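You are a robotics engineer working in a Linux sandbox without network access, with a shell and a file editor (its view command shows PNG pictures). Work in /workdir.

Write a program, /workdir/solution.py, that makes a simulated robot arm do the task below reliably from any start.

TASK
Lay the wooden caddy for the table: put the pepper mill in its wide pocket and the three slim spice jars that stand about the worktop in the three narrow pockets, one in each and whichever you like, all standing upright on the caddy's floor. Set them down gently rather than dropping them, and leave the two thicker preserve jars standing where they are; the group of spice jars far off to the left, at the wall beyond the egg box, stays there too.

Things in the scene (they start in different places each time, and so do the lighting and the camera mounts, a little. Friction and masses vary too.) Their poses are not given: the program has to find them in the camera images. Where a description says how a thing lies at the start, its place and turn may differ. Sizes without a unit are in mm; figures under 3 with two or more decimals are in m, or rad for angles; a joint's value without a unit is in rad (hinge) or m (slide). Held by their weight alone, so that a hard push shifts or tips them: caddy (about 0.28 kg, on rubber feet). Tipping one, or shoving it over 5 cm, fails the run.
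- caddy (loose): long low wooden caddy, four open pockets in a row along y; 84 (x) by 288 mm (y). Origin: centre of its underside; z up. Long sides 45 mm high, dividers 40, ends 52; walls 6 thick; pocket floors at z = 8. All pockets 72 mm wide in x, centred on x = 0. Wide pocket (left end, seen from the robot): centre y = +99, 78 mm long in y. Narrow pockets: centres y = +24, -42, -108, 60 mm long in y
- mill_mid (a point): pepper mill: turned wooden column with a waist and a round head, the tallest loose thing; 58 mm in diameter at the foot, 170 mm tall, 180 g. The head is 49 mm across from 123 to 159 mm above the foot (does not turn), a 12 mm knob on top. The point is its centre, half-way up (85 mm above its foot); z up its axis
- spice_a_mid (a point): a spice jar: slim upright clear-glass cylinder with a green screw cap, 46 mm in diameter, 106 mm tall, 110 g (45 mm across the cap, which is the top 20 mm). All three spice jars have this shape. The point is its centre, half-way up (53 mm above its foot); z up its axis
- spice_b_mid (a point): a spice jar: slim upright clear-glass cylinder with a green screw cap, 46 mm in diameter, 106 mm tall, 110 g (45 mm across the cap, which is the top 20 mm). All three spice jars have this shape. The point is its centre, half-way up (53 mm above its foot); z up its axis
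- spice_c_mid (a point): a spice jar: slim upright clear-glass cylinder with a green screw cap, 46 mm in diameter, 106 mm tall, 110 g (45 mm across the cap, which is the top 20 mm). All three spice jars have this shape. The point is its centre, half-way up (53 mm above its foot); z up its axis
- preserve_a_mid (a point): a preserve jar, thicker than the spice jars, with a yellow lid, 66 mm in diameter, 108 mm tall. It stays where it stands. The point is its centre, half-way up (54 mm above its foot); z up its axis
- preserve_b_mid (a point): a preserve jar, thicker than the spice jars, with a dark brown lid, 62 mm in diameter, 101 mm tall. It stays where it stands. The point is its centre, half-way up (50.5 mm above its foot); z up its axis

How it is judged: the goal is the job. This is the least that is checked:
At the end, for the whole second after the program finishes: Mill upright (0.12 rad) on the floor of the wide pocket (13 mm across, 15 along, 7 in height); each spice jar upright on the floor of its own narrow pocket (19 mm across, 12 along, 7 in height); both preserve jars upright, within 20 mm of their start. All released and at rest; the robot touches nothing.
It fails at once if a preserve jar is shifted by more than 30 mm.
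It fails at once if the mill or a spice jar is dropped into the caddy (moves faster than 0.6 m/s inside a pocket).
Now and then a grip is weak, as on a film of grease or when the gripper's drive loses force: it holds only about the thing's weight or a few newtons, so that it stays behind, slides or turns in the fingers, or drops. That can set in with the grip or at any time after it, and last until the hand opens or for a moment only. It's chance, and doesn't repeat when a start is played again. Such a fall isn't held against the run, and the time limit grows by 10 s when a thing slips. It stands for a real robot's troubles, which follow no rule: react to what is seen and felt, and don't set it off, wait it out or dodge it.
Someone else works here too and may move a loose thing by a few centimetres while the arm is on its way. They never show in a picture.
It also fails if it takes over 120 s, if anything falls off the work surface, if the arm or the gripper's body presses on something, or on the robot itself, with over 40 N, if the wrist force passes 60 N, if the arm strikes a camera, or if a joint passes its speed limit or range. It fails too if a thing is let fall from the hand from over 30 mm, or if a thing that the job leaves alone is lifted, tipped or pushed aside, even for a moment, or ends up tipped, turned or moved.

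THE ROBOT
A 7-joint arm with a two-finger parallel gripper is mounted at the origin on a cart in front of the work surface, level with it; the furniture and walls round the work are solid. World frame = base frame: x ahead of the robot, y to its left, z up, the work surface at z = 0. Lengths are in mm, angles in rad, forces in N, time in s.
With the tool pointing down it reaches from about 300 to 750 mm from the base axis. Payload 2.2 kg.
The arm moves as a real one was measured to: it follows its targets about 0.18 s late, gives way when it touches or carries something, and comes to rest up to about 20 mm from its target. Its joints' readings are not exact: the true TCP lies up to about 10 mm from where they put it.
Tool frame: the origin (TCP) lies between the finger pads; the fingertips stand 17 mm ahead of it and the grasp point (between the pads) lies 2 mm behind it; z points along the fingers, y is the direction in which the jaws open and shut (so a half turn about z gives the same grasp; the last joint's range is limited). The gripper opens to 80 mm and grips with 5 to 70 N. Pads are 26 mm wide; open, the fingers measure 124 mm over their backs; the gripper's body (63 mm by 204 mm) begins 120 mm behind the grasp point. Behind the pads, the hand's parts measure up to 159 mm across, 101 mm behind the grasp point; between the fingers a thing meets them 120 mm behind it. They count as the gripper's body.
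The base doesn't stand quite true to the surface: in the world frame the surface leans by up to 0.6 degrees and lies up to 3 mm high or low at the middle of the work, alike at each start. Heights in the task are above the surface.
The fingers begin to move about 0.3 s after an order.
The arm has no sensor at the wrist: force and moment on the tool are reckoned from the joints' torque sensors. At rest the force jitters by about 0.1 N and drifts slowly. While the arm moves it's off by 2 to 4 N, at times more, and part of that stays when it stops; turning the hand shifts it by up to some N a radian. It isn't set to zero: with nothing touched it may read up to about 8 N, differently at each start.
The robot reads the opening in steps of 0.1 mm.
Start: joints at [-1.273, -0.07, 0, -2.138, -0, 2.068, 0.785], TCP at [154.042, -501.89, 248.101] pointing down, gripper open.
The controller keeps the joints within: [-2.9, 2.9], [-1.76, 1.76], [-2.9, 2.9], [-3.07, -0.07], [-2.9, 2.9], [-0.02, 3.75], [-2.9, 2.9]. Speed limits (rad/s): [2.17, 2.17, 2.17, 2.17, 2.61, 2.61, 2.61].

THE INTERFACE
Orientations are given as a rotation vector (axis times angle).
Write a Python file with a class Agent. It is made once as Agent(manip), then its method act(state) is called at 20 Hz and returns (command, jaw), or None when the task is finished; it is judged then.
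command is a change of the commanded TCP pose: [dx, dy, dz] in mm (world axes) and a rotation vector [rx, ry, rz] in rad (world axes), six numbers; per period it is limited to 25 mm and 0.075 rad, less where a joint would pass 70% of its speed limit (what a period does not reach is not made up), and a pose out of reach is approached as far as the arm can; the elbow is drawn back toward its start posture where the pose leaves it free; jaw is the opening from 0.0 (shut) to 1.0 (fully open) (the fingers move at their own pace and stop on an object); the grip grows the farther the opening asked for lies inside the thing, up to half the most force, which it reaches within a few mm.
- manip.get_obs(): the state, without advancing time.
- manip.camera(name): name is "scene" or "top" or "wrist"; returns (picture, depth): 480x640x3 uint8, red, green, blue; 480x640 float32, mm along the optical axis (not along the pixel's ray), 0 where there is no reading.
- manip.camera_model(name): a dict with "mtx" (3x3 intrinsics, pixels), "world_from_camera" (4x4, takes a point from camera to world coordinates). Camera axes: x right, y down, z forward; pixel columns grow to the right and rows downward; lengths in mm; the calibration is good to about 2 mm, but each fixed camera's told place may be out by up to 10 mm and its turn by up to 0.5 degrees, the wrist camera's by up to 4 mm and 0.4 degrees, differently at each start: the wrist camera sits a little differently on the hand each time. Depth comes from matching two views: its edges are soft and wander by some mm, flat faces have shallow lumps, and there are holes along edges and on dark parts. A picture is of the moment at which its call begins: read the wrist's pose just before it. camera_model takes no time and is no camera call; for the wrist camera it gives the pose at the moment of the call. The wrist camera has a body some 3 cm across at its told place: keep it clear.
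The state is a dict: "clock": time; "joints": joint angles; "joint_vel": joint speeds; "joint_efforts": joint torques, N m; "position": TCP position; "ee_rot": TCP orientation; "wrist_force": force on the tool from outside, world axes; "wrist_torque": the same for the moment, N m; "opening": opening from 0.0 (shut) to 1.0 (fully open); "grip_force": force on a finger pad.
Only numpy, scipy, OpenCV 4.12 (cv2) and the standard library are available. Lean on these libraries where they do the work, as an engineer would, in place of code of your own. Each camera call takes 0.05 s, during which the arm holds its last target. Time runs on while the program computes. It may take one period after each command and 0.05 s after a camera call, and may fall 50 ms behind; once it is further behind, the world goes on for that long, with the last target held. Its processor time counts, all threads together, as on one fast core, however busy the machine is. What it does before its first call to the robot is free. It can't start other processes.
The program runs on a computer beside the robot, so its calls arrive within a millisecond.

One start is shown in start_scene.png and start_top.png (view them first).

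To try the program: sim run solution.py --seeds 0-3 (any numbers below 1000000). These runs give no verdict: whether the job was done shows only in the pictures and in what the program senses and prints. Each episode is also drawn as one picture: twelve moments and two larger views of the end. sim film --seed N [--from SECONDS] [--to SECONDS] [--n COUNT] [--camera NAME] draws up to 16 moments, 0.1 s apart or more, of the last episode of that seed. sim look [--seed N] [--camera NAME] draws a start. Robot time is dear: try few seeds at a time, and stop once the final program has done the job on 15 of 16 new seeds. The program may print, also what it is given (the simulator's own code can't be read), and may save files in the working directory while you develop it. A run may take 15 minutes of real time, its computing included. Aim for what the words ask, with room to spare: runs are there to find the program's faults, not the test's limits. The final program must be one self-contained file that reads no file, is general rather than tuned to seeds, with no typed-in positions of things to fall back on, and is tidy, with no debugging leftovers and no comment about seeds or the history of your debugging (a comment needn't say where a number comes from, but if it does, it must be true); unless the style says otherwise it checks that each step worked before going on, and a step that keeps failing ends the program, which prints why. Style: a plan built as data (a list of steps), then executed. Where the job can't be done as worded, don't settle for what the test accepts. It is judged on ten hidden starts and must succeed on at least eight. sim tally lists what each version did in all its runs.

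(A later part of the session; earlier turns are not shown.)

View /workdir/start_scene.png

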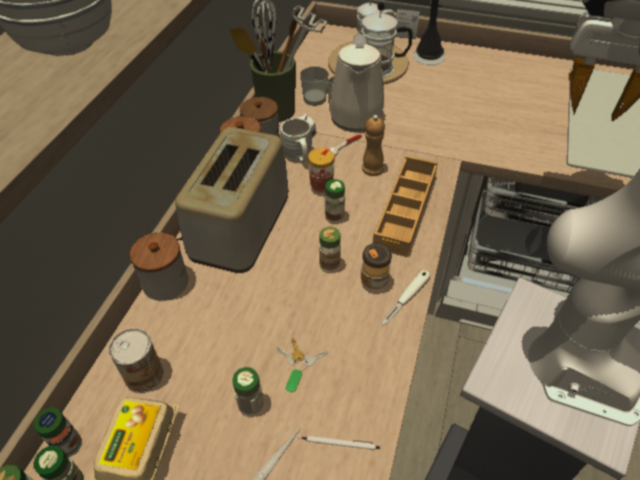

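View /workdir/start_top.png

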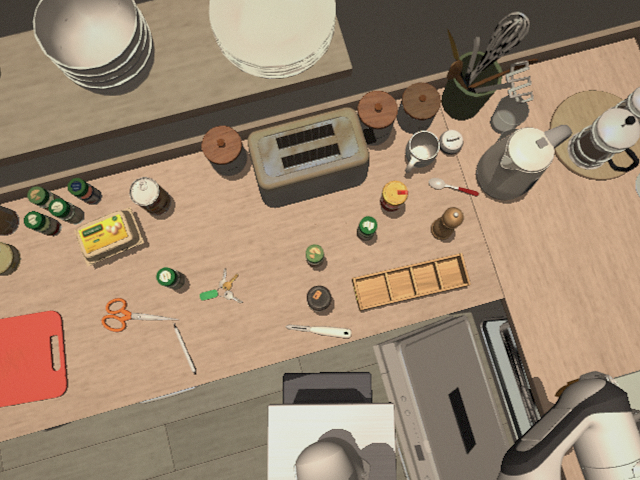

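```bash
cd /workdir; cat > t4.py <<'E'
import pickle,numpy as np
from scipy.spatial.transform import Rotation as R
np.set_printoptions(precision=1,suppress=True,linewidth=200)
log,pics=pickle.load(open('data/exp1.pkl','rb'))
for i,(st,p,r,j) in enumerate(log[:600]):
    if i%3==0: print('%.2f'%st['clock'],p,'e',st['position']-p,'r',np.degrees((R.from_rotvec(st['ee_rot'])*R.from_rotvec(r).inv()).as_rotvec()),'F',st['wrist_force'],j,'%.1f %.1f'%(st['opening']*80,st['grip_force']))
E
python3 t4.py
```

```text
0.00 [ 153.7 -500.7  246.8] e [0. 0. 0.] r [-0.  0.  0.] F [1.2 1.1 2.3] 1.0 80.0 0.0
0.80 [ 155.8 -498.9  246.9] e [-2.1 -1.7 -0.1] r [ 0.   0.  -0.6] F [1.1 1.1 2.3] 1.0 80.0 0.0
0.95 [ 167.9 -489.   247.6] e [-13.5 -11.2  -0.9] r [ 0.   0.  -4.1] F [0.6 0.8 1.9] 1.0 80.0 0.0
1.10 [ 193.8 -467.9  248.9] e [-30.1 -27.7  -4. ] r [ 0.2  0.1 -9.2] F [-1.2 -0.5  0.8] 1.0 80.0 0.0
1.25 [ 231.9 -437.   251. ] e [-43.7 -43.9  -8. ] r [  0.5   0.4 -13.8] F [-2. -1.  0.] 1.0 80.0 0.0
1.40 [ 276.8 -400.3  253.4] e [-49.9 -53.3  -9. ] r [  0.3   0.7 -16.7] F [ 0.8 -1.1  0.6] 1.0 80.0 0.0
1.55 [ 321.8 -363.7  255.8] e [-47.2 -52.9  -7.7] r [  0.    0.5 -17.7] F [-0.1 -0.6 -0.5] 1.0 80.0 0.0
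1.70 [ 359.8 -332.7  257.8] e [-38.3 -44.   -6. ] r [ -0.3   0.3 -16.2] F [-0.5  0.4  0.9] 1.0 80.0 0.0
1.85 [ 385.7 -311.6  259.2] e [-26.3 -29.2  -6. ] r [ -0.5   0.2 -12.4] F [ 2.6 -0.4  0.3] 1.0 80.0 0.0
2.00 [ 397.9 -301.7  259.9] e [-15.  -12.6  -6.9] r [-0.6  0.3 -7.6] F [ 1.6 -0.1 -0.1] 1.0 80.0 0.0
2.15 [ 400. -300.  260.] e [-5.7 -1.3 -6.1] r [-0.7  0.2 -3.7] F [-0.3 -0.9 -0.3] 1.0 80.0 0.0
2.30 [ 400.6 -300.1  259.7] e [-3.4  1.2 -4.9] r [-0.8  0.2 -3. ] F [-1.9  0.5 -0.1] 1.0 80.0 0.0
2.45 [ 403.9 -300.4  258.3] e [-6.9  1.1 -3.2] r [-0.8  0.1 -6.5] F [-1.2 -0.4 -1.5] 1.0 80.0 0.0
2.60 [ 411.  -301.2  255.1] e [-13.    2.4   0.1] r [ -0.7  -0.  -12.2] F [-0.8  1.  -0.2] 1.0 80.0 0.0
2.75 [ 421.4 -302.4  250.5] e [-18.6   5.1   3.4] r [ -0.4  -0.1 -18. ] F [-0.8 -0.2 -0.9] 1.0 80.0 0.0
2.90 [ 433.8 -303.8  245. ] e [-22.5   7.9   5.4] r [  0.1   0.  -23.3] F [ 0.2 -1.3  1.1] 1.0 80.0 0.0
3.05 [ 446.1 -305.1  239.5] e [-23.    9.4   5.6] r [  0.5   0.  -27.7] F [-0.4  0.2  0.9] 1.0 80.0 0.0
3.20 [ 456.5 -306.3  234.9] e [-20.5  10.2   4. ] r [  0.9   0.  -29.3] F [ 0.5 -0.3  0.8] 1.0 80.0 0.0
3.35 [ 463.6 -307.1  231.7] e [-16.2  10.1   1.5] r [  1.1   0.1 -26.4] F [-1.5 -0.2 -1.1] 1.0 80.0 0.0
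3.50 [ 466.9 -307.4  230.3] e [-11.3   9.4  -1.2] r [  1.3   0.2 -20.8] F [ 0.7 -2.   0.2] 1.0 80.0 0.0
3.65 [ 467.5 -307.5  230. ] e [-7.2  8.6 -3.2] r [  1.3   0.2 -15.9] F [-2.  -1.3 -0.2] 1.0 80.0 0.0
3.80 [ 467.5 -307.5  230. ] e [-5.3  8.  -3.7] r [  1.3   0.2 -13.9] F [-2.  -0.1 -0.7] 1.0 80.0 0.0
3.95 [ 467.5 -307.5  230. ] e [-4.9  7.8 -3.3] r [  1.2   0.2 -13.5] F [-2.   0.6 -0.7] 1.0 80.0 0.0
4.10 [ 467.5 -307.5  230. ] e [-4.8  7.7 -3.1] r [  1.2   0.2 -13.3] F [-2.3  0.7 -0.4] 1.0 80.0 0.0
4.25 [ 467.5 -307.5  230. ] e [-4.8  7.6 -3.1] r [  1.2   0.2 -13.3] F [-2.2  0.9 -0.5] 1.0 80.0 0.0
4.40 [ 467.5 -307.5  230. ] e [-4.8  7.6 -3.1] r [  1.2   0.2 -13.3] F [-2.4  0.6 -0.3] 1.0 80.0 0.0
4.55 [ 467.5 -307.5  230. ] e [-4.8  7.6 -3.1] r [  1.2   0.2 -13.3] F [-2.5  0.5 -0.2] 1.0 80.0 0.0
4.75 [ 467.5 -307.5  230.1] e [-4.9  7.5 -3.2] r [  1.2   0.2 -13.3] F [-2.5  0.6 -0.2] 1.0 80.0 0.0
4.90 [ 467.5 -307.5  233.1] e [-4.8  7.4 -6.2] r [  1.1   0.2 -13.3] F [-2.9  0.8 -0.2] 1.0 80.0 0.0
5.05 [ 467.5 -307.5  241.5] e [ -3.7   6.7 -13.2] r [  1.1   0.  -13.3] F [-1.7  0.4 -1.4] 1.0 80.0 0.0
5.20 [ 467.5 -307.5  251.7] e [ -0.5   4.6 -18.6] r [  0.8  -0.4 -13.2] F [-0.8  0.8 -2. ] 1.0 80.0 0.0
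5.35 [ 467.5 -307.5  258.5] e [  1.9   3.2 -17.8] r [  0.8  -0.5 -13.2] F [-0.2  0.3 -1.5] 1.0 80.0 0.0
5.50 [ 467.5 -307.5  260. ] e [  3.2   2.2 -11.9] r [  0.8  -0.5 -13.2] F [ 0.5 -1.1 -0.8] 1.0 80.0 0.0
5.65 [ 467.7 -306.5  260. ] e [ 3.3  0.8 -8.4] r [  0.7  -0.6 -12.9] F [ 1.6 -0.3 -1. ] 1.0 80.0 0.0
5.80 [ 469.2 -300.2  260. ] e [ 1.9 -5.1 -8.3] r [  0.7  -0.5 -10.7] F [ 1.8 -0.9 -0.7] 1.0 80.0 0.0
5.95 [ 472.7 -285.7  260. ] e [ -0.2 -16.7  -8.3] r [ 0.7 -0.5 -6.5] F [ 1.1 -1.6 -1.6] 1.0 80.0 0.0
6.10 [ 478.2 -262.5  260. ] e [ -0.8 -30.3  -7.4] r [ 0.8 -0.4 -2.6] F [ 0.3 -0.4 -0.1] 1.0 80.0 0.0
6.25 [ 485.6 -231.5  260. ] e [ -0.3 -41.4  -6.3] r [ 0.8 -0.4  0.7] F [ 0.3 -2.2  1.7] 1.0 80.0 0.0
6.40 [ 494.2 -195.2  260. ] e [ -0.6 -47.   -5.8] r [ 0.8 -0.2  3.3] F [-1.2 -0.8 -0.1] 1.0 80.0 0.0
6.55 [ 503.4 -156.6  260. ] e [ -1.6 -48.8  -5. ] r [0.7 0.  5.1] F [-1.3 -0.1  0.7] 1.0 80.0 0.0
6.70 [ 512.3 -119.1  260. ] e [ -3.  -48.8  -4.2] r [0.5 0.2 6. ] F [-0.  -0.2  0.2] 1.0 80.0 0.0
6.85 [520.1 -86.  260. ] e [ -4.  -46.   -3.8] r [0.2 0.3 5.3] F [-1.9 -0.6 -0.7] 1.0 80.0 0.0
7.00 [526.3 -60.  260. ] e [ -3.5 -38.2  -3.8] r [0.1 0.4 3. ] F [-0.8 -0.7  2.5] 1.0 80.0 0.0
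7.15 [530.5 -42.6 260. ] e [ -3.1 -27.5  -3.9] r [ 0.   0.4 -0.3] F [ 1.   0.5 -1.1] 1.0 80.0 0.0
7.30 [532.6 -33.8 260. ] e [ -3.  -17.3  -4. ] r [-0.   0.4 -3.8] F [-1.3  0.1 -1. ] 1.0 80.0 0.0
7.45 [533.1 -31.5 260. ] e [-2.7 -9.8 -4. ] r [-0.1  0.4 -6.8] F [-2.2  0.1 -0.7] 1.0 80.0 0.0
7.60 [533.1 -31.5 260. ] e [-2.5 -6.5 -4. ] r [-0.1  0.4 -8.2] F [ 0.3 -1.2 -0.3] 1.0 80.0 0.0
7.75 [533.1 -31.5 260. ] e [-2.5 -6.8 -3.9] r [-0.   0.4 -8.6] F [ 0.4 -0.7 -0.3] 1.0 80.0 0.0
7.90 [533.1 -31.5 260. ] e [-2.5 -7.6 -3.8] r [ 0.   0.4 -8.8] F [ 0.5 -0.6 -0.5] 1.0 80.0 0.0
8.05 [533.1 -31.5 260. ] e [-2.5 -7.5 -3.7] r [ 0.   0.4 -8.8] F [ 0.6 -0.5 -0.2] 1.0 80.0 0.0
8.20 [533.1 -31.5 260. ] e [-2.5 -7.2 -3.6] r [ 0.1  0.4 -8.8] F [ 0.5 -0.8 -0.7] 1.0 80.0 0.0
8.35 [533.1 -31.5 260. ] e [-2.5 -7.  -3.6] r [ 0.1  0.4 -8.8] F [ 0.6 -0.8 -0.6] 1.0 80.0 0.0
8.50 [533.1 -31.5 260. ] e [-2.5 -6.9 -3.5] r [ 0.1  0.4 -8.8] F [ 0.2 -0.9 -0.8] 1.0 80.0 0.0
8.70 [533.1 -31.5 257.1] e [-2.4 -6.8 -0.5] r [ 0.2  0.4 -8.8] F [ 0.4 -0.6 -1. ] 1.0 80.0 0.0
8.85 [533.1 -31.5 242.2] e [-2.7 -6.7 14. ] r [ 0.2  0.4 -8.8] F [ 0.6 -0.3 -0.6] 1.0 80.0 0.0
9.00 [533.1 -31.5 215.7] e [-3.1 -6.5 32.8] r [ 0.3  0.3 -8.9] F [1.4 0.2 0.9] 1.0 80.0 0.0
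9.15 [533.1 -31.5 185.6] e [-2.6 -5.7 40.2] r [ 0.5  0.1 -9. ] F [-1.2 -0.7  1.5] 1.0 80.0 0.0
9.30 [533.1 -31.5 162.3] e [-2.6 -4.7 31.8] r [ 0.8  0.2 -9.1] F [-1.   1.6  0.7] 1.0 80.0 0.0
9.45 [533.1 -31.5 151.9] e [-3.2 -4.2 13.6] r [ 1.   0.5 -9.1] F [-1.3  0.1 -0.3] 1.0 80.0 0.0
9.60 [533.1 -31.5 151. ] e [-3.7 -4.  -1.1] r [ 1.   0.8 -9.2] F [0.  0.5 0.2] 1.0 80.0 0.0
9.75 [533.1 -31.5 151. ] e [-3.5 -3.9 -3.6] r [ 1.   0.8 -9.1] F [0.6 0.4 1.4] 1.0 80.0 0.0
9.90 [533.1 -31.5 151. ] e [-3.2 -3.9 -3.5] r [ 1.   0.8 -9.1] F [0.3 0.5 1. ] 1.0 80.0 0.0
10.05 [533.1 -31.5 151. ] e [-3.2 -3.9 -3.6] r [ 1.   0.8 -9.1] F [0.3 0.7 1. ] 1.0 80.0 0.0
10.20 [533.1 -31.5 151. ] e [-3.2 -4.  -3.6] r [ 0.9  0.8 -9.1] F [0.3 0.5 1.2] 1.0 80.0 0.0
10.35 [533.1 -31.5 151. ] e [-3.2 -4.1 -3.6] r [ 0.9  0.8 -9.1] F [0.2 0.4 1. ] 1.0 80.0 0.0
10.50 [533.1 -31.5 151. ] e [-3.2 -4.2 -3.6] r [ 0.9  0.8 -9.1] F [-0.1  0.6  1.2] 1.0 80.0 0.0
10.65 [533.8 -30.6 151.7] e [-3.8 -5.1 -4.4] r [  1.    0.9 -11. ] F [-0.2  0.7  0.7] 1.0 80.0 0.0
10.80 [534.7 -29.4 152.8] e [-4.  -5.4 -5.3] r [  1.1   1.  -13.3] F [0.  0.1 0.9] 1.0 80.0 0.0
10.95 [535.3 -28.6 153.8] e [-3.4 -3.8 -6. ] r [  1.    1.  -14.1] F [-0.5  1.   0.5] 1.0 80.0 0.0
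11.10 [535.6 -28.5 154.8] e [-2.7 -2.3 -6.7] r [  0.9   0.9 -13.7] F [0.4 0.1 0.1] 1.0 80.0 0.0
11.25 [535.6 -28.7 155.6] e [-2.1 -2.2 -7.4] r [  1.    0.9 -13. ] F [-0.4  0.  -0.3] 1.0 80.0 0.0
11.40 [535.4 -28.9 156.4] e [-1.8 -2.6 -7.8] r [  1.    0.8 -12.4] F [-0.6 -0.  -1. ] 1.0 80.0 0.0
11.55 [535.3 -28.8 157.1] e [-1.3 -2.9 -7.6] r [  0.9   0.8 -11.9] F [-0.9  0.1 -1.5] 1.0 80.0 0.0
11.70 [535.  -28.7 157.5] e [-0.8 -2.9 -7.2] r [  0.9   0.7 -11.5] F [-1.4  0.3 -1.6] 1.0 80.0 0.0
11.85 [534.6 -28.7 157.6] e [-0.2 -2.8 -6.8] r [  0.9   0.6 -11.3] F [-1.4  0.2 -1.7] 1.0 80.0 0.0
12.00 [534.2 -28.7 157.6] e [ 0.3 -2.8 -6.6] r [  0.9   0.5 -11.3] F [-1.   0.6 -1.8] 1.0 80.0 0.0
12.20 [533.8 -26.9 157.6] e [ 0.7 -4.6 -6.6] r [  0.8   0.4 -11.2] F [-1.2  0.5 -2. ] 1.0 80.0 0.0
12.35 [533.4 -24.2 157.6] e [ 1.2 -6.4 -6.5] r [  0.8   0.4 -11.1] F [-0.9  0.2 -1.7] 1.0 80.0 0.0
12.50 [532.9 -22.  157.6] e [ 1.7 -6.2 -6.5] r [  0.8   0.3 -10.7] F [-1.3  0.2 -1.4] 1.0 80.0 0.0
12.65 [532.5 -20.5 157.6] e [ 2.3 -5.3 -6.5] r [  0.8   0.3 -10.3] F [-0.5  0.4 -2. ] 1.0 80.0 0.0
12.80 [531.9 -19.7 157.5] e [ 2.9 -4.9 -6.5] r [ 0.8  0.2 -9.9] F [-1.5  0.2 -1.1] 1.0 80.0 0.0
12.95 [531.4 -19.1 157.5] e [ 3.5 -4.9 -6.4] r [ 0.7  0.2 -9.6] F [-1.3  0.4 -1.5] 1.0 80.0 0.0
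13.10 [530.9 -18.7 157.5] e [ 4.1 -5.3 -6.4] r [ 0.7  0.1 -9.3] F [-1.5  0.5 -1.5] 1.0 80.0 0.0
13.25 [530.3 -18.2 157.4] e [ 4.6 -5.7 -6.3] r [ 0.7  0.1 -9. ] F [-1.3  0.4 -1.5] 1.0 80.0 0.0
13.40 [529.8 -17.8 157.4] e [ 5.1 -6.2 -6.3] r [ 0.6  0.  -8.7] F [-1.3  0.5 -1.6] 1.0 80.0 0.0
13.55 [529.2 -17.4 157.4] e [ 5.4 -6.4 -6.3] r [ 0.6 -0.  -8.6] F [-1.1  1.  -1.3] 1.0 80.0 0.0
13.75 [529.1 -17.2 157. ] e [ 5.1 -6.1 -6.1] r [ 0.5 -0.  -8.8] F [-1.2  0.8 -1.2] 1.0 80.0 0.0
13.90 [529.1 -17.2 152.8] e [ 4.8 -6.  -2.1] r [ 0.5 -0.  -8.4] F [-1.2  1.1 -1. ] 1.0 80.0 0.0
14.05 [529.1 -17.2 142.5] e [ 2.9 -6.1  6.6] r [ 0.4  0.2 -7.5] F [-1.   1.8  0. ] 1.0 80.0 0.0
14.20 [529.1 -17.2 127.4] e [-0.9 -6.4 16.9] r [ 0.2  0.4 -6.7] F [0.3 1.9 0.8] 1.0 80.0 0.0
14.35 [529.1 -17.2 111. ] e [-2.9 -6.6 22.5] r [ 0.1  0.3 -6.4] F [ 0.6  0.7 -0. ] 1.0 80.0 0.0
14.50 [529.1 -17.2  97.2] e [-3.8 -6.8 19.9] r [ 0.   0.3 -6.5] F [-1.3  1.5 -0. ] 1.0 80.0 0.0
14.65 [529.1 -17.2  88.9] e [-4.  -7.1 11.7] r [-0.   0.5 -7.2] F [-2.8  0.1 -1. ] 1.0 80.0 0.0
14.80 [529.1 -17.2  86.4] e [-3.9 -7.4  2.9] r [-0.   0.6 -8.1] F [-1.2 -0.2 -0.9] 1.0 80.0 0.0
14.95 [529.1 -17.2  86.4] e [-3.8 -7.6 -1.3] r [-0.   0.7 -8.6] F [-0.8  0.3 -0.3] 1.0 80.0 0.0
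15.10 [529.1 -17.2  86.4] e [-3.7 -7.6 -1.4] r [-0.   0.7 -8.7] F [-1.5 -0.4 -0.1] 1.0 80.0 0.0
15.25 [529.1 -17.2  86.4] e [-3.7 -7.6 -1.4] r [-0.   0.7 -8.8] F [-1.2 -0.1  0.1] 1.0 80.0 0.0
15.45 [529.9 -17.   85.9] e [-4.4 -7.9 -0.9] r [-0.   0.7 -9.6] F [-1.2 -0.3 -0.1] 1.0 80.0 0.0
15.60 [532.1 -16.3  84.4] e [-6.3 -8.2  0.7] r [ -0.1   0.8 -12.2] F [-1.4 -0.1  0. ] 1.0 80.0 0.0
15.75 [534.2 -15.8  82.8] e [-6.9 -7.1  2.5] r [ -0.1   0.7 -13.7] F [1.8 0.1 0.4] 1.0 80.0 0.0
15.90 [535.8 -15.8  81.3] e [-7.4 -6.7  3. ] r [ -0.    0.6 -13.7] F [ 0.  -1.   1.3] 1.0 80.0 0.0
16.05 [537.1 -15.8  80.2] e [-8.  -6.6  2.1] r [ -0.    0.6 -13. ] F [ 0.5 -1.2  0.3] 1.0 80.0 0.0
16.20 [538.3 -15.8  79.7] e [-8.9 -6.6  0.8] r [ -0.1   0.6 -12.3] F [-0.1 -0.9  0.9] 1.0 80.0 0.0
16.35 [539.4 -15.8  79.7] e [-9.8 -6.5 -0.2] r [ -0.1   0.5 -11.8] F [-0.2 -0.8  1.5] 1.0 80.0 0.0
16.50 [539.7 -15.9  79.7] e [-10.   -6.5  -0.5] r [ -0.1   0.5 -11.3] F [-0.8 -0.8  1.6] 0.0 80.0 0.0
16.65 [539.7 -15.9  79.7] e [-10.   -6.5  -0.5] r [ -0.1   0.5 -11.1] F [-1.1 -0.6  1.3] 0.0 80.0 0.0
16.80 [539.7 -15.9  79.7] e [-10.   -6.5  -0.5] r [ -0.1   0.5 -11. ] F [-1.2 -0.8  0.9] 0.0 73.8 0.0
16.95 [539.7 -15.9  79.7] e [-10.   -6.5  -0.5] r [ -0.1   0.5 -11. ] F [-1.5 -0.6  1.2] 0.0 59.4 0.0
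17.10 [539.7 -15.9  79.7] e [-10.   -6.5  -0.5] r [ -0.1   0.5 -11. ] F [-1.4 -0.   1.4] 0.0 44.6 1.1
17.25 [539.7 -15.9  79.7] e [-9.6 -6.5 -0.3] r [ -0.1   0.5 -11. ] F [-1.1 -0.1  1.9] 0.0 42.2 34.9
17.40 [539.7 -15.9  79.7] e [-9.6 -6.5 -0.3] r [ -0.1   0.5 -11. ] F [-1.2 -0.   1.6] 0.0 42.2 34.9
17.55 [539.7 -15.9  79.7] e [-9.6 -6.5 -0.3] r [ -0.1   0.5 -11. ] F [-1.  -0.2  1.7] 0.0 42.2 34.9
17.70 [539.7 -15.9  79.7] e [-9.6 -6.5 -0.3] r [ -0.1   0.5 -11. ] F [-0.9 -0.1  1.7] 0.0 42.2 34.9
17.85 [539.7 -15.9  79.7] e [-9.6 -6.5 -0.3] r [ -0.1   0.5 -11. ] F [-0.9 -0.1  1.9] 0.0 42.2 34.9
18.05 [539.7 -15.9  80.4] e [-9.6 -6.5 -1. ] r [ -0.1   0.5 -10.9] F [-1.  -0.2  1.8] 0.0 42.2 34.9
18.20 [539.7 -15.9  88.5] e [-9.6 -6.5 -8.9] r [ -0.    0.4 -10.3] F [-0.6 -0.3  0.7] 0.0 42.2 34.9
18.35 [539.7 -15.9 108.1] e [ -7.6  -6.4 -27.2] r [-0.   0.2 -8.7] F [ 0.6 -0.2 -0.3] 0.0 42.2 34.9
18.50 [539.7 -15.9 136.7] e [ -3.4  -7.5 -46.8] r [-0.1 -0.1 -6.6] F [ 1.3 -2.2 -3.2] 0.0 42.2 34.9
18.65 [539.7 -15.9 167.9] e [ -0.9  -8.8 -54. ] r [-0.2  0.  -5.8] F [ 0.5  1.  -3.7] 0.0 42.2 34.9
18.80 [539.7 -15.9 194.2] e [  0.3  -8.9 -46.2] r [-0.2 -0.1 -6. ] F [ 2.1  1.  -2.2] 0.0 42.2 34.9
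18.95 [539.7 -15.9 209.9] e [ -0.   -8.6 -30.2] r [-0.3 -0.3 -6.8] F [ 1.5 -0.3 -1.8] 0.0 42.2 34.9
19.10 [539.7 -15.9 214.6] e [ -0.8  -8.5 -14.5] r [-0.3 -0.4 -7.9] F [ 0.3  0.5 -0.5] 0.0 42.2 34.9
19.25 [539.7 -15.9 214.7] e [-1.1 -8.7 -8. ] r [-0.3 -0.5 -8.5] F [-1.  -0.4 -0. ] 0.0 42.2 34.9
19.40 [539.7 -15.9 214.7] e [-1.4 -8.8 -8. ] r [-0.3 -0.4 -8.6] F [-0.9 -0.8 -0.3] 0.0 42.2 34.9
19.55 [539.7 -15.9 214.7] e [-1.5 -8.9 -8. ] r [-0.3 -0.4 -8.7] F [-0.7 -0.8 -0.4] 0.0 42.2 34.9
19.75 [539.7 -15.9 214.7] e [-1.5 -8.8 -8. ] r [-0.3 -0.4 -8.7] F [-0.7 -0.6 -0.3] 0.0 42.2 34.9
19.90 [539.2 -19.3 214.7] e [-0.9 -5.5 -8. ] r [-0.3 -0.4 -9.5] F [-0.6 -0.5 -0. ] 0.0 42.2 34.9
20.05 [537.  -32.  214.8] e [ 1.1  5.7 -8. ] r [ -0.3  -0.4 -12.6] F [-1.1  0.6  0.2] 0.0 42.2 34.9
20.20 [532.8 -57.2 214.8] e [ 4.7 23.3 -8.1] r [ -0.3  -0.4 -16.7] F [-1.2  0.   0.2] 0.0 42.2 34.9
20.35 [526.6 -94.8 214.8] e [ 9.  39.9 -8.2] r [ -0.3  -0.3 -20.3] F [-1.9  3.7 -1.4] 0.0 42.2 34.9
20.50 [ 518.6 -142.7  214.8] e [11.8 50.6 -8.2] r [ -0.4  -0.3 -23.5] F [ 1.3  1.6 -1.6] 0.0 42.2 34.9
20.65 [ 509.6 -196.9  214.9] e [10.5 57.6 -8.2] r [ -0.4  -0.3 -26.2] F [-0.1  1.  -1. ] 0.0 42.2 34.9
20.80 [ 500.2 -252.8  214.9] e [ 7.1 66.  -6.7] r [ -0.5  -0.5 -28.8] F [ 0.1  0.4 -2.9] 0.0 42.2 34.9
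20.95 [ 491.5 -305.4  214.9] e [ 5.4 73.8 -4.7] r [ -0.5  -0.6 -30.5] F [-0.2  0.7 -0.1] 0.0 42.2 34.9
21.10 [ 484.  -350.2  215. ] e [ 4.3 75.1 -3.9] r [ -0.5  -0.6 -30.2] F [-1.4 -0.1 -1.2] 0.0 42.2 34.9
21.25 [ 478.4 -383.8  215. ] e [ 2.1 65.7 -4.2] r [ -0.5  -0.5 -27.9] F [-0.7 -1.8 -0.7] 0.0 42.2 34.9
21.40 [ 474.9 -404.7  215. ] e [-1.  50.2 -5.2] r [ -0.5  -0.3 -24.6] F [ 1.  -2.2 -1.2] 0.0 42.2 34.9
21.55 [ 473.4 -413.9  215. ] e [-3.4 34.7 -6.3] r [ -0.6  -0.1 -21.3] F [-0.9 -1.7 -0.9] 0.0 42.2 34.9
21.70 [ 473.2 -415.4  215. ] e [-3.9 24.3 -7.1] r [ -0.7   0.1 -18.8] F [-0.2 -1.  -0.5] 0.0 42.2 34.9
21.85 [ 473.2 -415.4  213.3] e [-1.9 22.6 -5.5] r [ -0.6   0.2 -17.9] F [0.6 0.5 0.9] 0.0 42.2 34.9
22.00 [ 473.2 -415.4  204.4] e [-0.  24.4  2.8] r [ -0.5   0.1 -17.6] F [ 0.2  0.  -0.2] 0.0 42.2 34.9
22.15 [ 473.2 -415.4  188.6] e [-0.1 25.7 14.3] r [ -0.2   0.4 -17.5] F [ 0.3 -1.2  0.2] 0.0 42.2 34.9
22.30 [ 473.2 -415.4  170.6] e [-0.4 25.3 20.9] r [  0.    1.  -17.5] F [1.2 0.8 1.4] 0.0 42.2 34.9
22.45 [ 473.2 -415.4  156.7] e [ 0.5 23.6 16.8] r [ -0.    1.1 -17.5] F [-1.2  0.3 -0.7] 0.0 42.2 34.9
22.60 [ 473.2 -415.4  150.6] e [ 0.6 23.2  5.1] r [ -0.    1.3 -17.5] F [-0.6 -1.5 -1.2] 0.0 42.2 34.9
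22.75 [ 473.2 -415.4  150. ] e [ 0.7 23.3 -4.2] r [  0.    1.4 -17.4] F [ 0.7 -0.9 -0.6] 0.0 42.2 34.9
22.90 [ 473.2 -415.4  150. ] e [ 1.1 23.5 -5.6] r [  0.2   1.4 -17.4] F [ 0.3  0.1 -0.4] 0.0 42.2 34.9
23.05 [ 473.2 -415.4  150. ] e [ 1.4 23.6 -5.7] r [  0.2   1.3 -17.4] F [ 1.1 -0.3 -0.3] 0.0 42.2 34.9
23.20 [ 473.2 -415.4  150. ] e [ 1.6 23.9 -5.9] r [  0.4   1.2 -17.4] F [ 1.1  0.4 -0.5] 0.0 42.2 34.9
23.35 [ 472.6 -422.5  151.8] e [ 2.5 31.1 -7.8] r [  0.6   1.5 -22.1] F [ 1.5 -0.2 -0.2] 0.0 42.2 34.9
23.50 [ 472.  -429.5  153.6] e [ 2.2 35.  -9.5] r [  0.8   1.5 -23.2] F [ 1.1  0.1 -2.1] 0.0 42.2 34.9
23.65 [ 472.  -435.2  155.3] e [ -0.7  34.5 -10.5] r [  1.    1.3 -22.3] F [ 1.2  0.3 -1.5] 0.0 42.2 34.9
23.80 [ 472.8 -438.9  156.6] e [-3.1 32.3 -9.4] r [  1.2   1.  -21. ] F [-1.5  0.  -1.1] 0.0 42.2 34.9
23.95 [ 473.8 -441.1  157.2] e [-3.2 31.1 -7.2] r [  1.3   0.5 -19.8] F [-1.3  0.6 -0. ] 0.0 42.2 34.9
24.10 [ 474.4 -442.6  157. ] e [-2.  31.5 -5.1] r [  1.3   0.1 -19. ] F [-0.1 -0.1 -0.8] 0.0 42.2 34.9
24.25 [ 474.5 -443.8  156.3] e [-0.8 32.2 -3.8] r [  1.3  -0.2 -18.4] F [-1.7  0.6 -0.8] 0.0 42.2 34.9
24.40 [ 474.2 -444.9  155.6] e [-0.  32.2 -3.8] r [  1.2  -0.3 -18.1] F [-1.5  1.1 -0.5] 0.0 42.2 34.9
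24.55 [ 473.9 -445.5  155.2] e [ 0.4 31.5 -4.6] r [  1.   -0.3 -17.9] F [-0.8  0.3 -0.8] 0.0 42.2 34.9
24.70 [ 473.6 -445.8  155.1] e [ 0.7 30.6 -5.4] r [  0.9  -0.3 -17.7] F [-0.7  0.1 -0.4] 0.0 42.2 34.9
24.90 [ 473.6 -445.8  151.5] e [ 0.7 29.9 -2.3] r [  0.9  -0.2 -17.7] F [-1.   0.2 -0.8] 0.0 42.2 34.9
25.05 [ 473.6 -445.8  147.9] e [ 0.3 30.1 -0.3] r [  0.9  -0.1 -17.7] F [-0.6  1.6 -0.3] 0.0 42.2 34.9
25.20 [ 473.6 -445.8  144.3] e [-0.4 30.8 -0. ] r [  1.1   0.1 -17.7] F [-1.3  1.  -0.1] 0.0 42.2 34.9
25.35 [ 473.6 -445.8  140.7] e [-1.  31.1 -0. ] r [  1.2   0.4 -17.6] F [-0.6 -0.2 -0.5] 0.0 42.2 34.9
25.50 [ 473.6 -445.8  137.1] e [-0.7 30.8  0.1] r [  1.2   0.4 -17.6] F [-0.5 -0.1 -0.9] 0.0 42.2 34.9
25.65 [ 473.6 -445.8  133.5] e [ 0.1 30.3  1.8] r [  1.2   0.3 -17.6] F [-0.9 -0.2  1. ] 0.0 42.2 34.9
25.80 [ 473.6 -445.8  129.9] e [ 0.4 30.   5.3] r [  1.1   0.2 -17.6] F [-1.  -0.   2.8] 0.0 42.2 34.9
25.95 [ 473.6 -445.8  126.3] e [ 0.8 29.6  8.8] r [  1.1   0.2 -17.6] F [-0.7  0.4  4.5] 0.0 42.2 34.9
26.10 [ 473.6 -445.8  122.7] e [ 1.2 29.2 12.3] r [  1.    0.1 -17.5] F [-1.1  0.8  5.8] 0.0 42.2 34.9
26.25 [ 473.6 -445.8  120.3] e [ 1.7 28.8 14.6] r [  1.   -0.  -17.5] F [-1.6  1.3  7.3] 0.0 42.2 34.9
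26.40 [ 473.6 -445.8  120.3] e [ 2.1 28.5 14.6] r [  0.9  -0.1 -17.5] F [-1.8  1.3  8. ] 0.0 42.2 34.9
26.55 [ 473.6 -445.8  120.3] e [ 2.1 28.5 14.5] r [  0.9  -0.1 -17.5] F [-1.7  1.4  8.1] 0.0 42.2 34.9
26.70 [ 473.6 -445.8  120.3] e [ 2.1 28.5 14.5] r [  0.9  -0.1 -17.5] F [-1.8  1.5  8.3] 0.0 42.2 34.9
26.90 [ 473.6 -445.8  120.3] e [ 2.1 28.5 14.5] r [  0.9  -0.1 -17.4] F [-1.9  1.4  8.5] 1.0 42.2 34.9
27.05 [ 473.6 -445.8  120.3] e [ 2.1 28.5 14.5] r [  0.9  -0.1 -17.4] F [-1.6  1.4  8.7] 1.0 42.2 34.9
27.20 [ 473.6 -445.8  120.3] e [ 2.4 28.3  9.2] r [  1.   -0.  -17.4] F [-0.1 -1.5 -0.4] 1.0 52.9 0.0
27.35 [ 473.6 -445.8  120.3] e [ 2.  28.  -0.5] r [  1.1   0.3 -17.4] F [-1.4 -2.4 -0.7] 1.0 67.6 0.0
27.50 [ 473.6 -445.8  120.3] e [ 1.8 28.  -3.6] r [  1.2   0.4 -17.4] F [-2.  -1.3 -1.5] 1.0 79.0 0.0
27.65 [ 473.6 -445.8  120.3] e [ 2.  28.  -3.6] r [  1.2   0.3 -17.4] F [-2.  -1.8 -1.7] 1.0 80.0 0.0
27.80 [ 473.6 -445.8  120.3] e [ 2.  28.  -3.6] r [  1.2   0.3 -17.4] F [-2.  -1.8 -1.5] 1.0 80.0 0.0
27.95 [ 473.6 -445.8  120.3] e [ 2.  28.  -3.6] r [  1.2   0.3 -17.4] F [-1.9 -2.1 -1.3] 1.0 80.0 0.0
28.15 [ 473.6 -445.8  127.1] e [  2.   27.9 -10.4] r [  1.1   0.3 -16.5] F [-2.1 -2.  -1.4] 1.0 80.0 0.0
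28.30 [ 473.6 -445.8  158.8] e [  2.9  26.8 -40.3] r [  0.8   0.1 -12.5] F [-1.4 -1.9 -2.5] 1.0 80.0 0.0
28.45 [ 473.6 -445.8  206.4] e [  5.5  24.1 -69.6] r [ 0.4 -0.1 -9. ] F [ 0.   0.6 -3.9] 1.0 80.0 0.0
28.60 [ 473.6 -445.8  245.5] e [  6.9  23.3 -64.7] r [ 0.3 -0.1 -9.1] F [ 0.8 -1.1 -1.7] 1.0 80.0 0.0
28.75 [ 473.6 -445.8  259.7] e [  5.8  23.  -28.6] r [  0.2  -0.3 -12.1] F [ 1.3 -0.3  0.1] 1.0 80.0 0.0
28.90 [ 473.7 -445.4  260. ] e [ 4.2 23.  -1.6] r [  0.   -0.6 -14.4] F [ 0.9 -0.4  0.6] 1.0 80.0 0.0
29.05 [ 475.6 -439.8  260. ] e [ 2.1 17.5  0.2] r [  0.1  -0.6 -13.6] F [ 0.6 -1.1 -0.2] 1.0 80.0 0.0
29.20 [ 481.1 -424.1  260. ] e [-2.4  3.2 -1.9] r [  0.1  -0.5 -10.8] F [-0.7 -1.  -0.8] 1.0 80.0 0.0
29.35 [ 490.6 -396.4  260. ] e [ -5.3 -15.   -3.5] r [ 0.3 -0.3 -6.9] F [-0.9 -2.3  0.5] 1.0 80.0 0.0
29.50 [ 504.1 -357.5  260. ] e [ -6.4 -29.6  -6.3] r [ 0.6  0.  -2.9] F [ 0.8 -1.4 -0.5] 1.0 80.0 0.0
29.65 [ 520.4 -310.1  260. ] e [ -7.6 -38.1  -6.6] r [1.1 0.4 0.8] F [ 0.  -0.9 -0.4] 1.0 80.0 0.0
29.80 [ 538.4 -258.   260. ] e [ -9.6 -44.3  -4.7] r [1.4 0.4 5. ] F [-0.4 -0.5  1. ] 1.0 80.0 0.0
29.95 [ 556.4 -206.   260. ] e [-12.4 -49.   -3.4] r [1.5 0.3 9.2] F [ 0.3 -0.9  0.5] 1.0 80.0 0.0
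30.10 [ 572.7 -158.6  260. ] e [-14.7 -50.1  -3.2] r [ 1.5  0.2 12. ] F [ 0.3 -2.3  0.5] 1.0 80.0 0.0
30.25 [ 586.2 -119.7  260. ] e [-15.2 -45.9  -3.5] r [ 1.4  0.3 12.2] F [-0.4 -1.1 -0.6] 1.0 80.0 0.0
30.40 [595.7 -92.  260. ] e [-14.5 -34.7  -3.4] r [1.3 0.4 9.5] F [-0.8  0.   1.2] 1.0 80.0 0.0
30.55 [601.1 -76.3 260. ] e [-13.7 -19.7  -3.2] r [1.1 0.4 5.5] F [ 0.  -0.1 -0.5] 1.0 80.0 0.0
30.70 [603.1 -70.7 260. ] e [-12.8  -7.6  -3.2] r [1.  0.5 1.8] F [0.4 0.9 1.3] 1.0 80.0 0.0
30.85 [603.2 -70.3 260. ] e [-12.2  -2.2  -3.1] r [ 1.   0.5 -0.6] F [-0.5  0.8  1.6] 1.0 80.0 0.0
31.00 [603.2 -70.3 260. ] e [-12.2  -2.3  -3.1] r [ 0.9  0.5 -1.3] F [0.  0.6 2. ] 1.0 80.0 0.0
```

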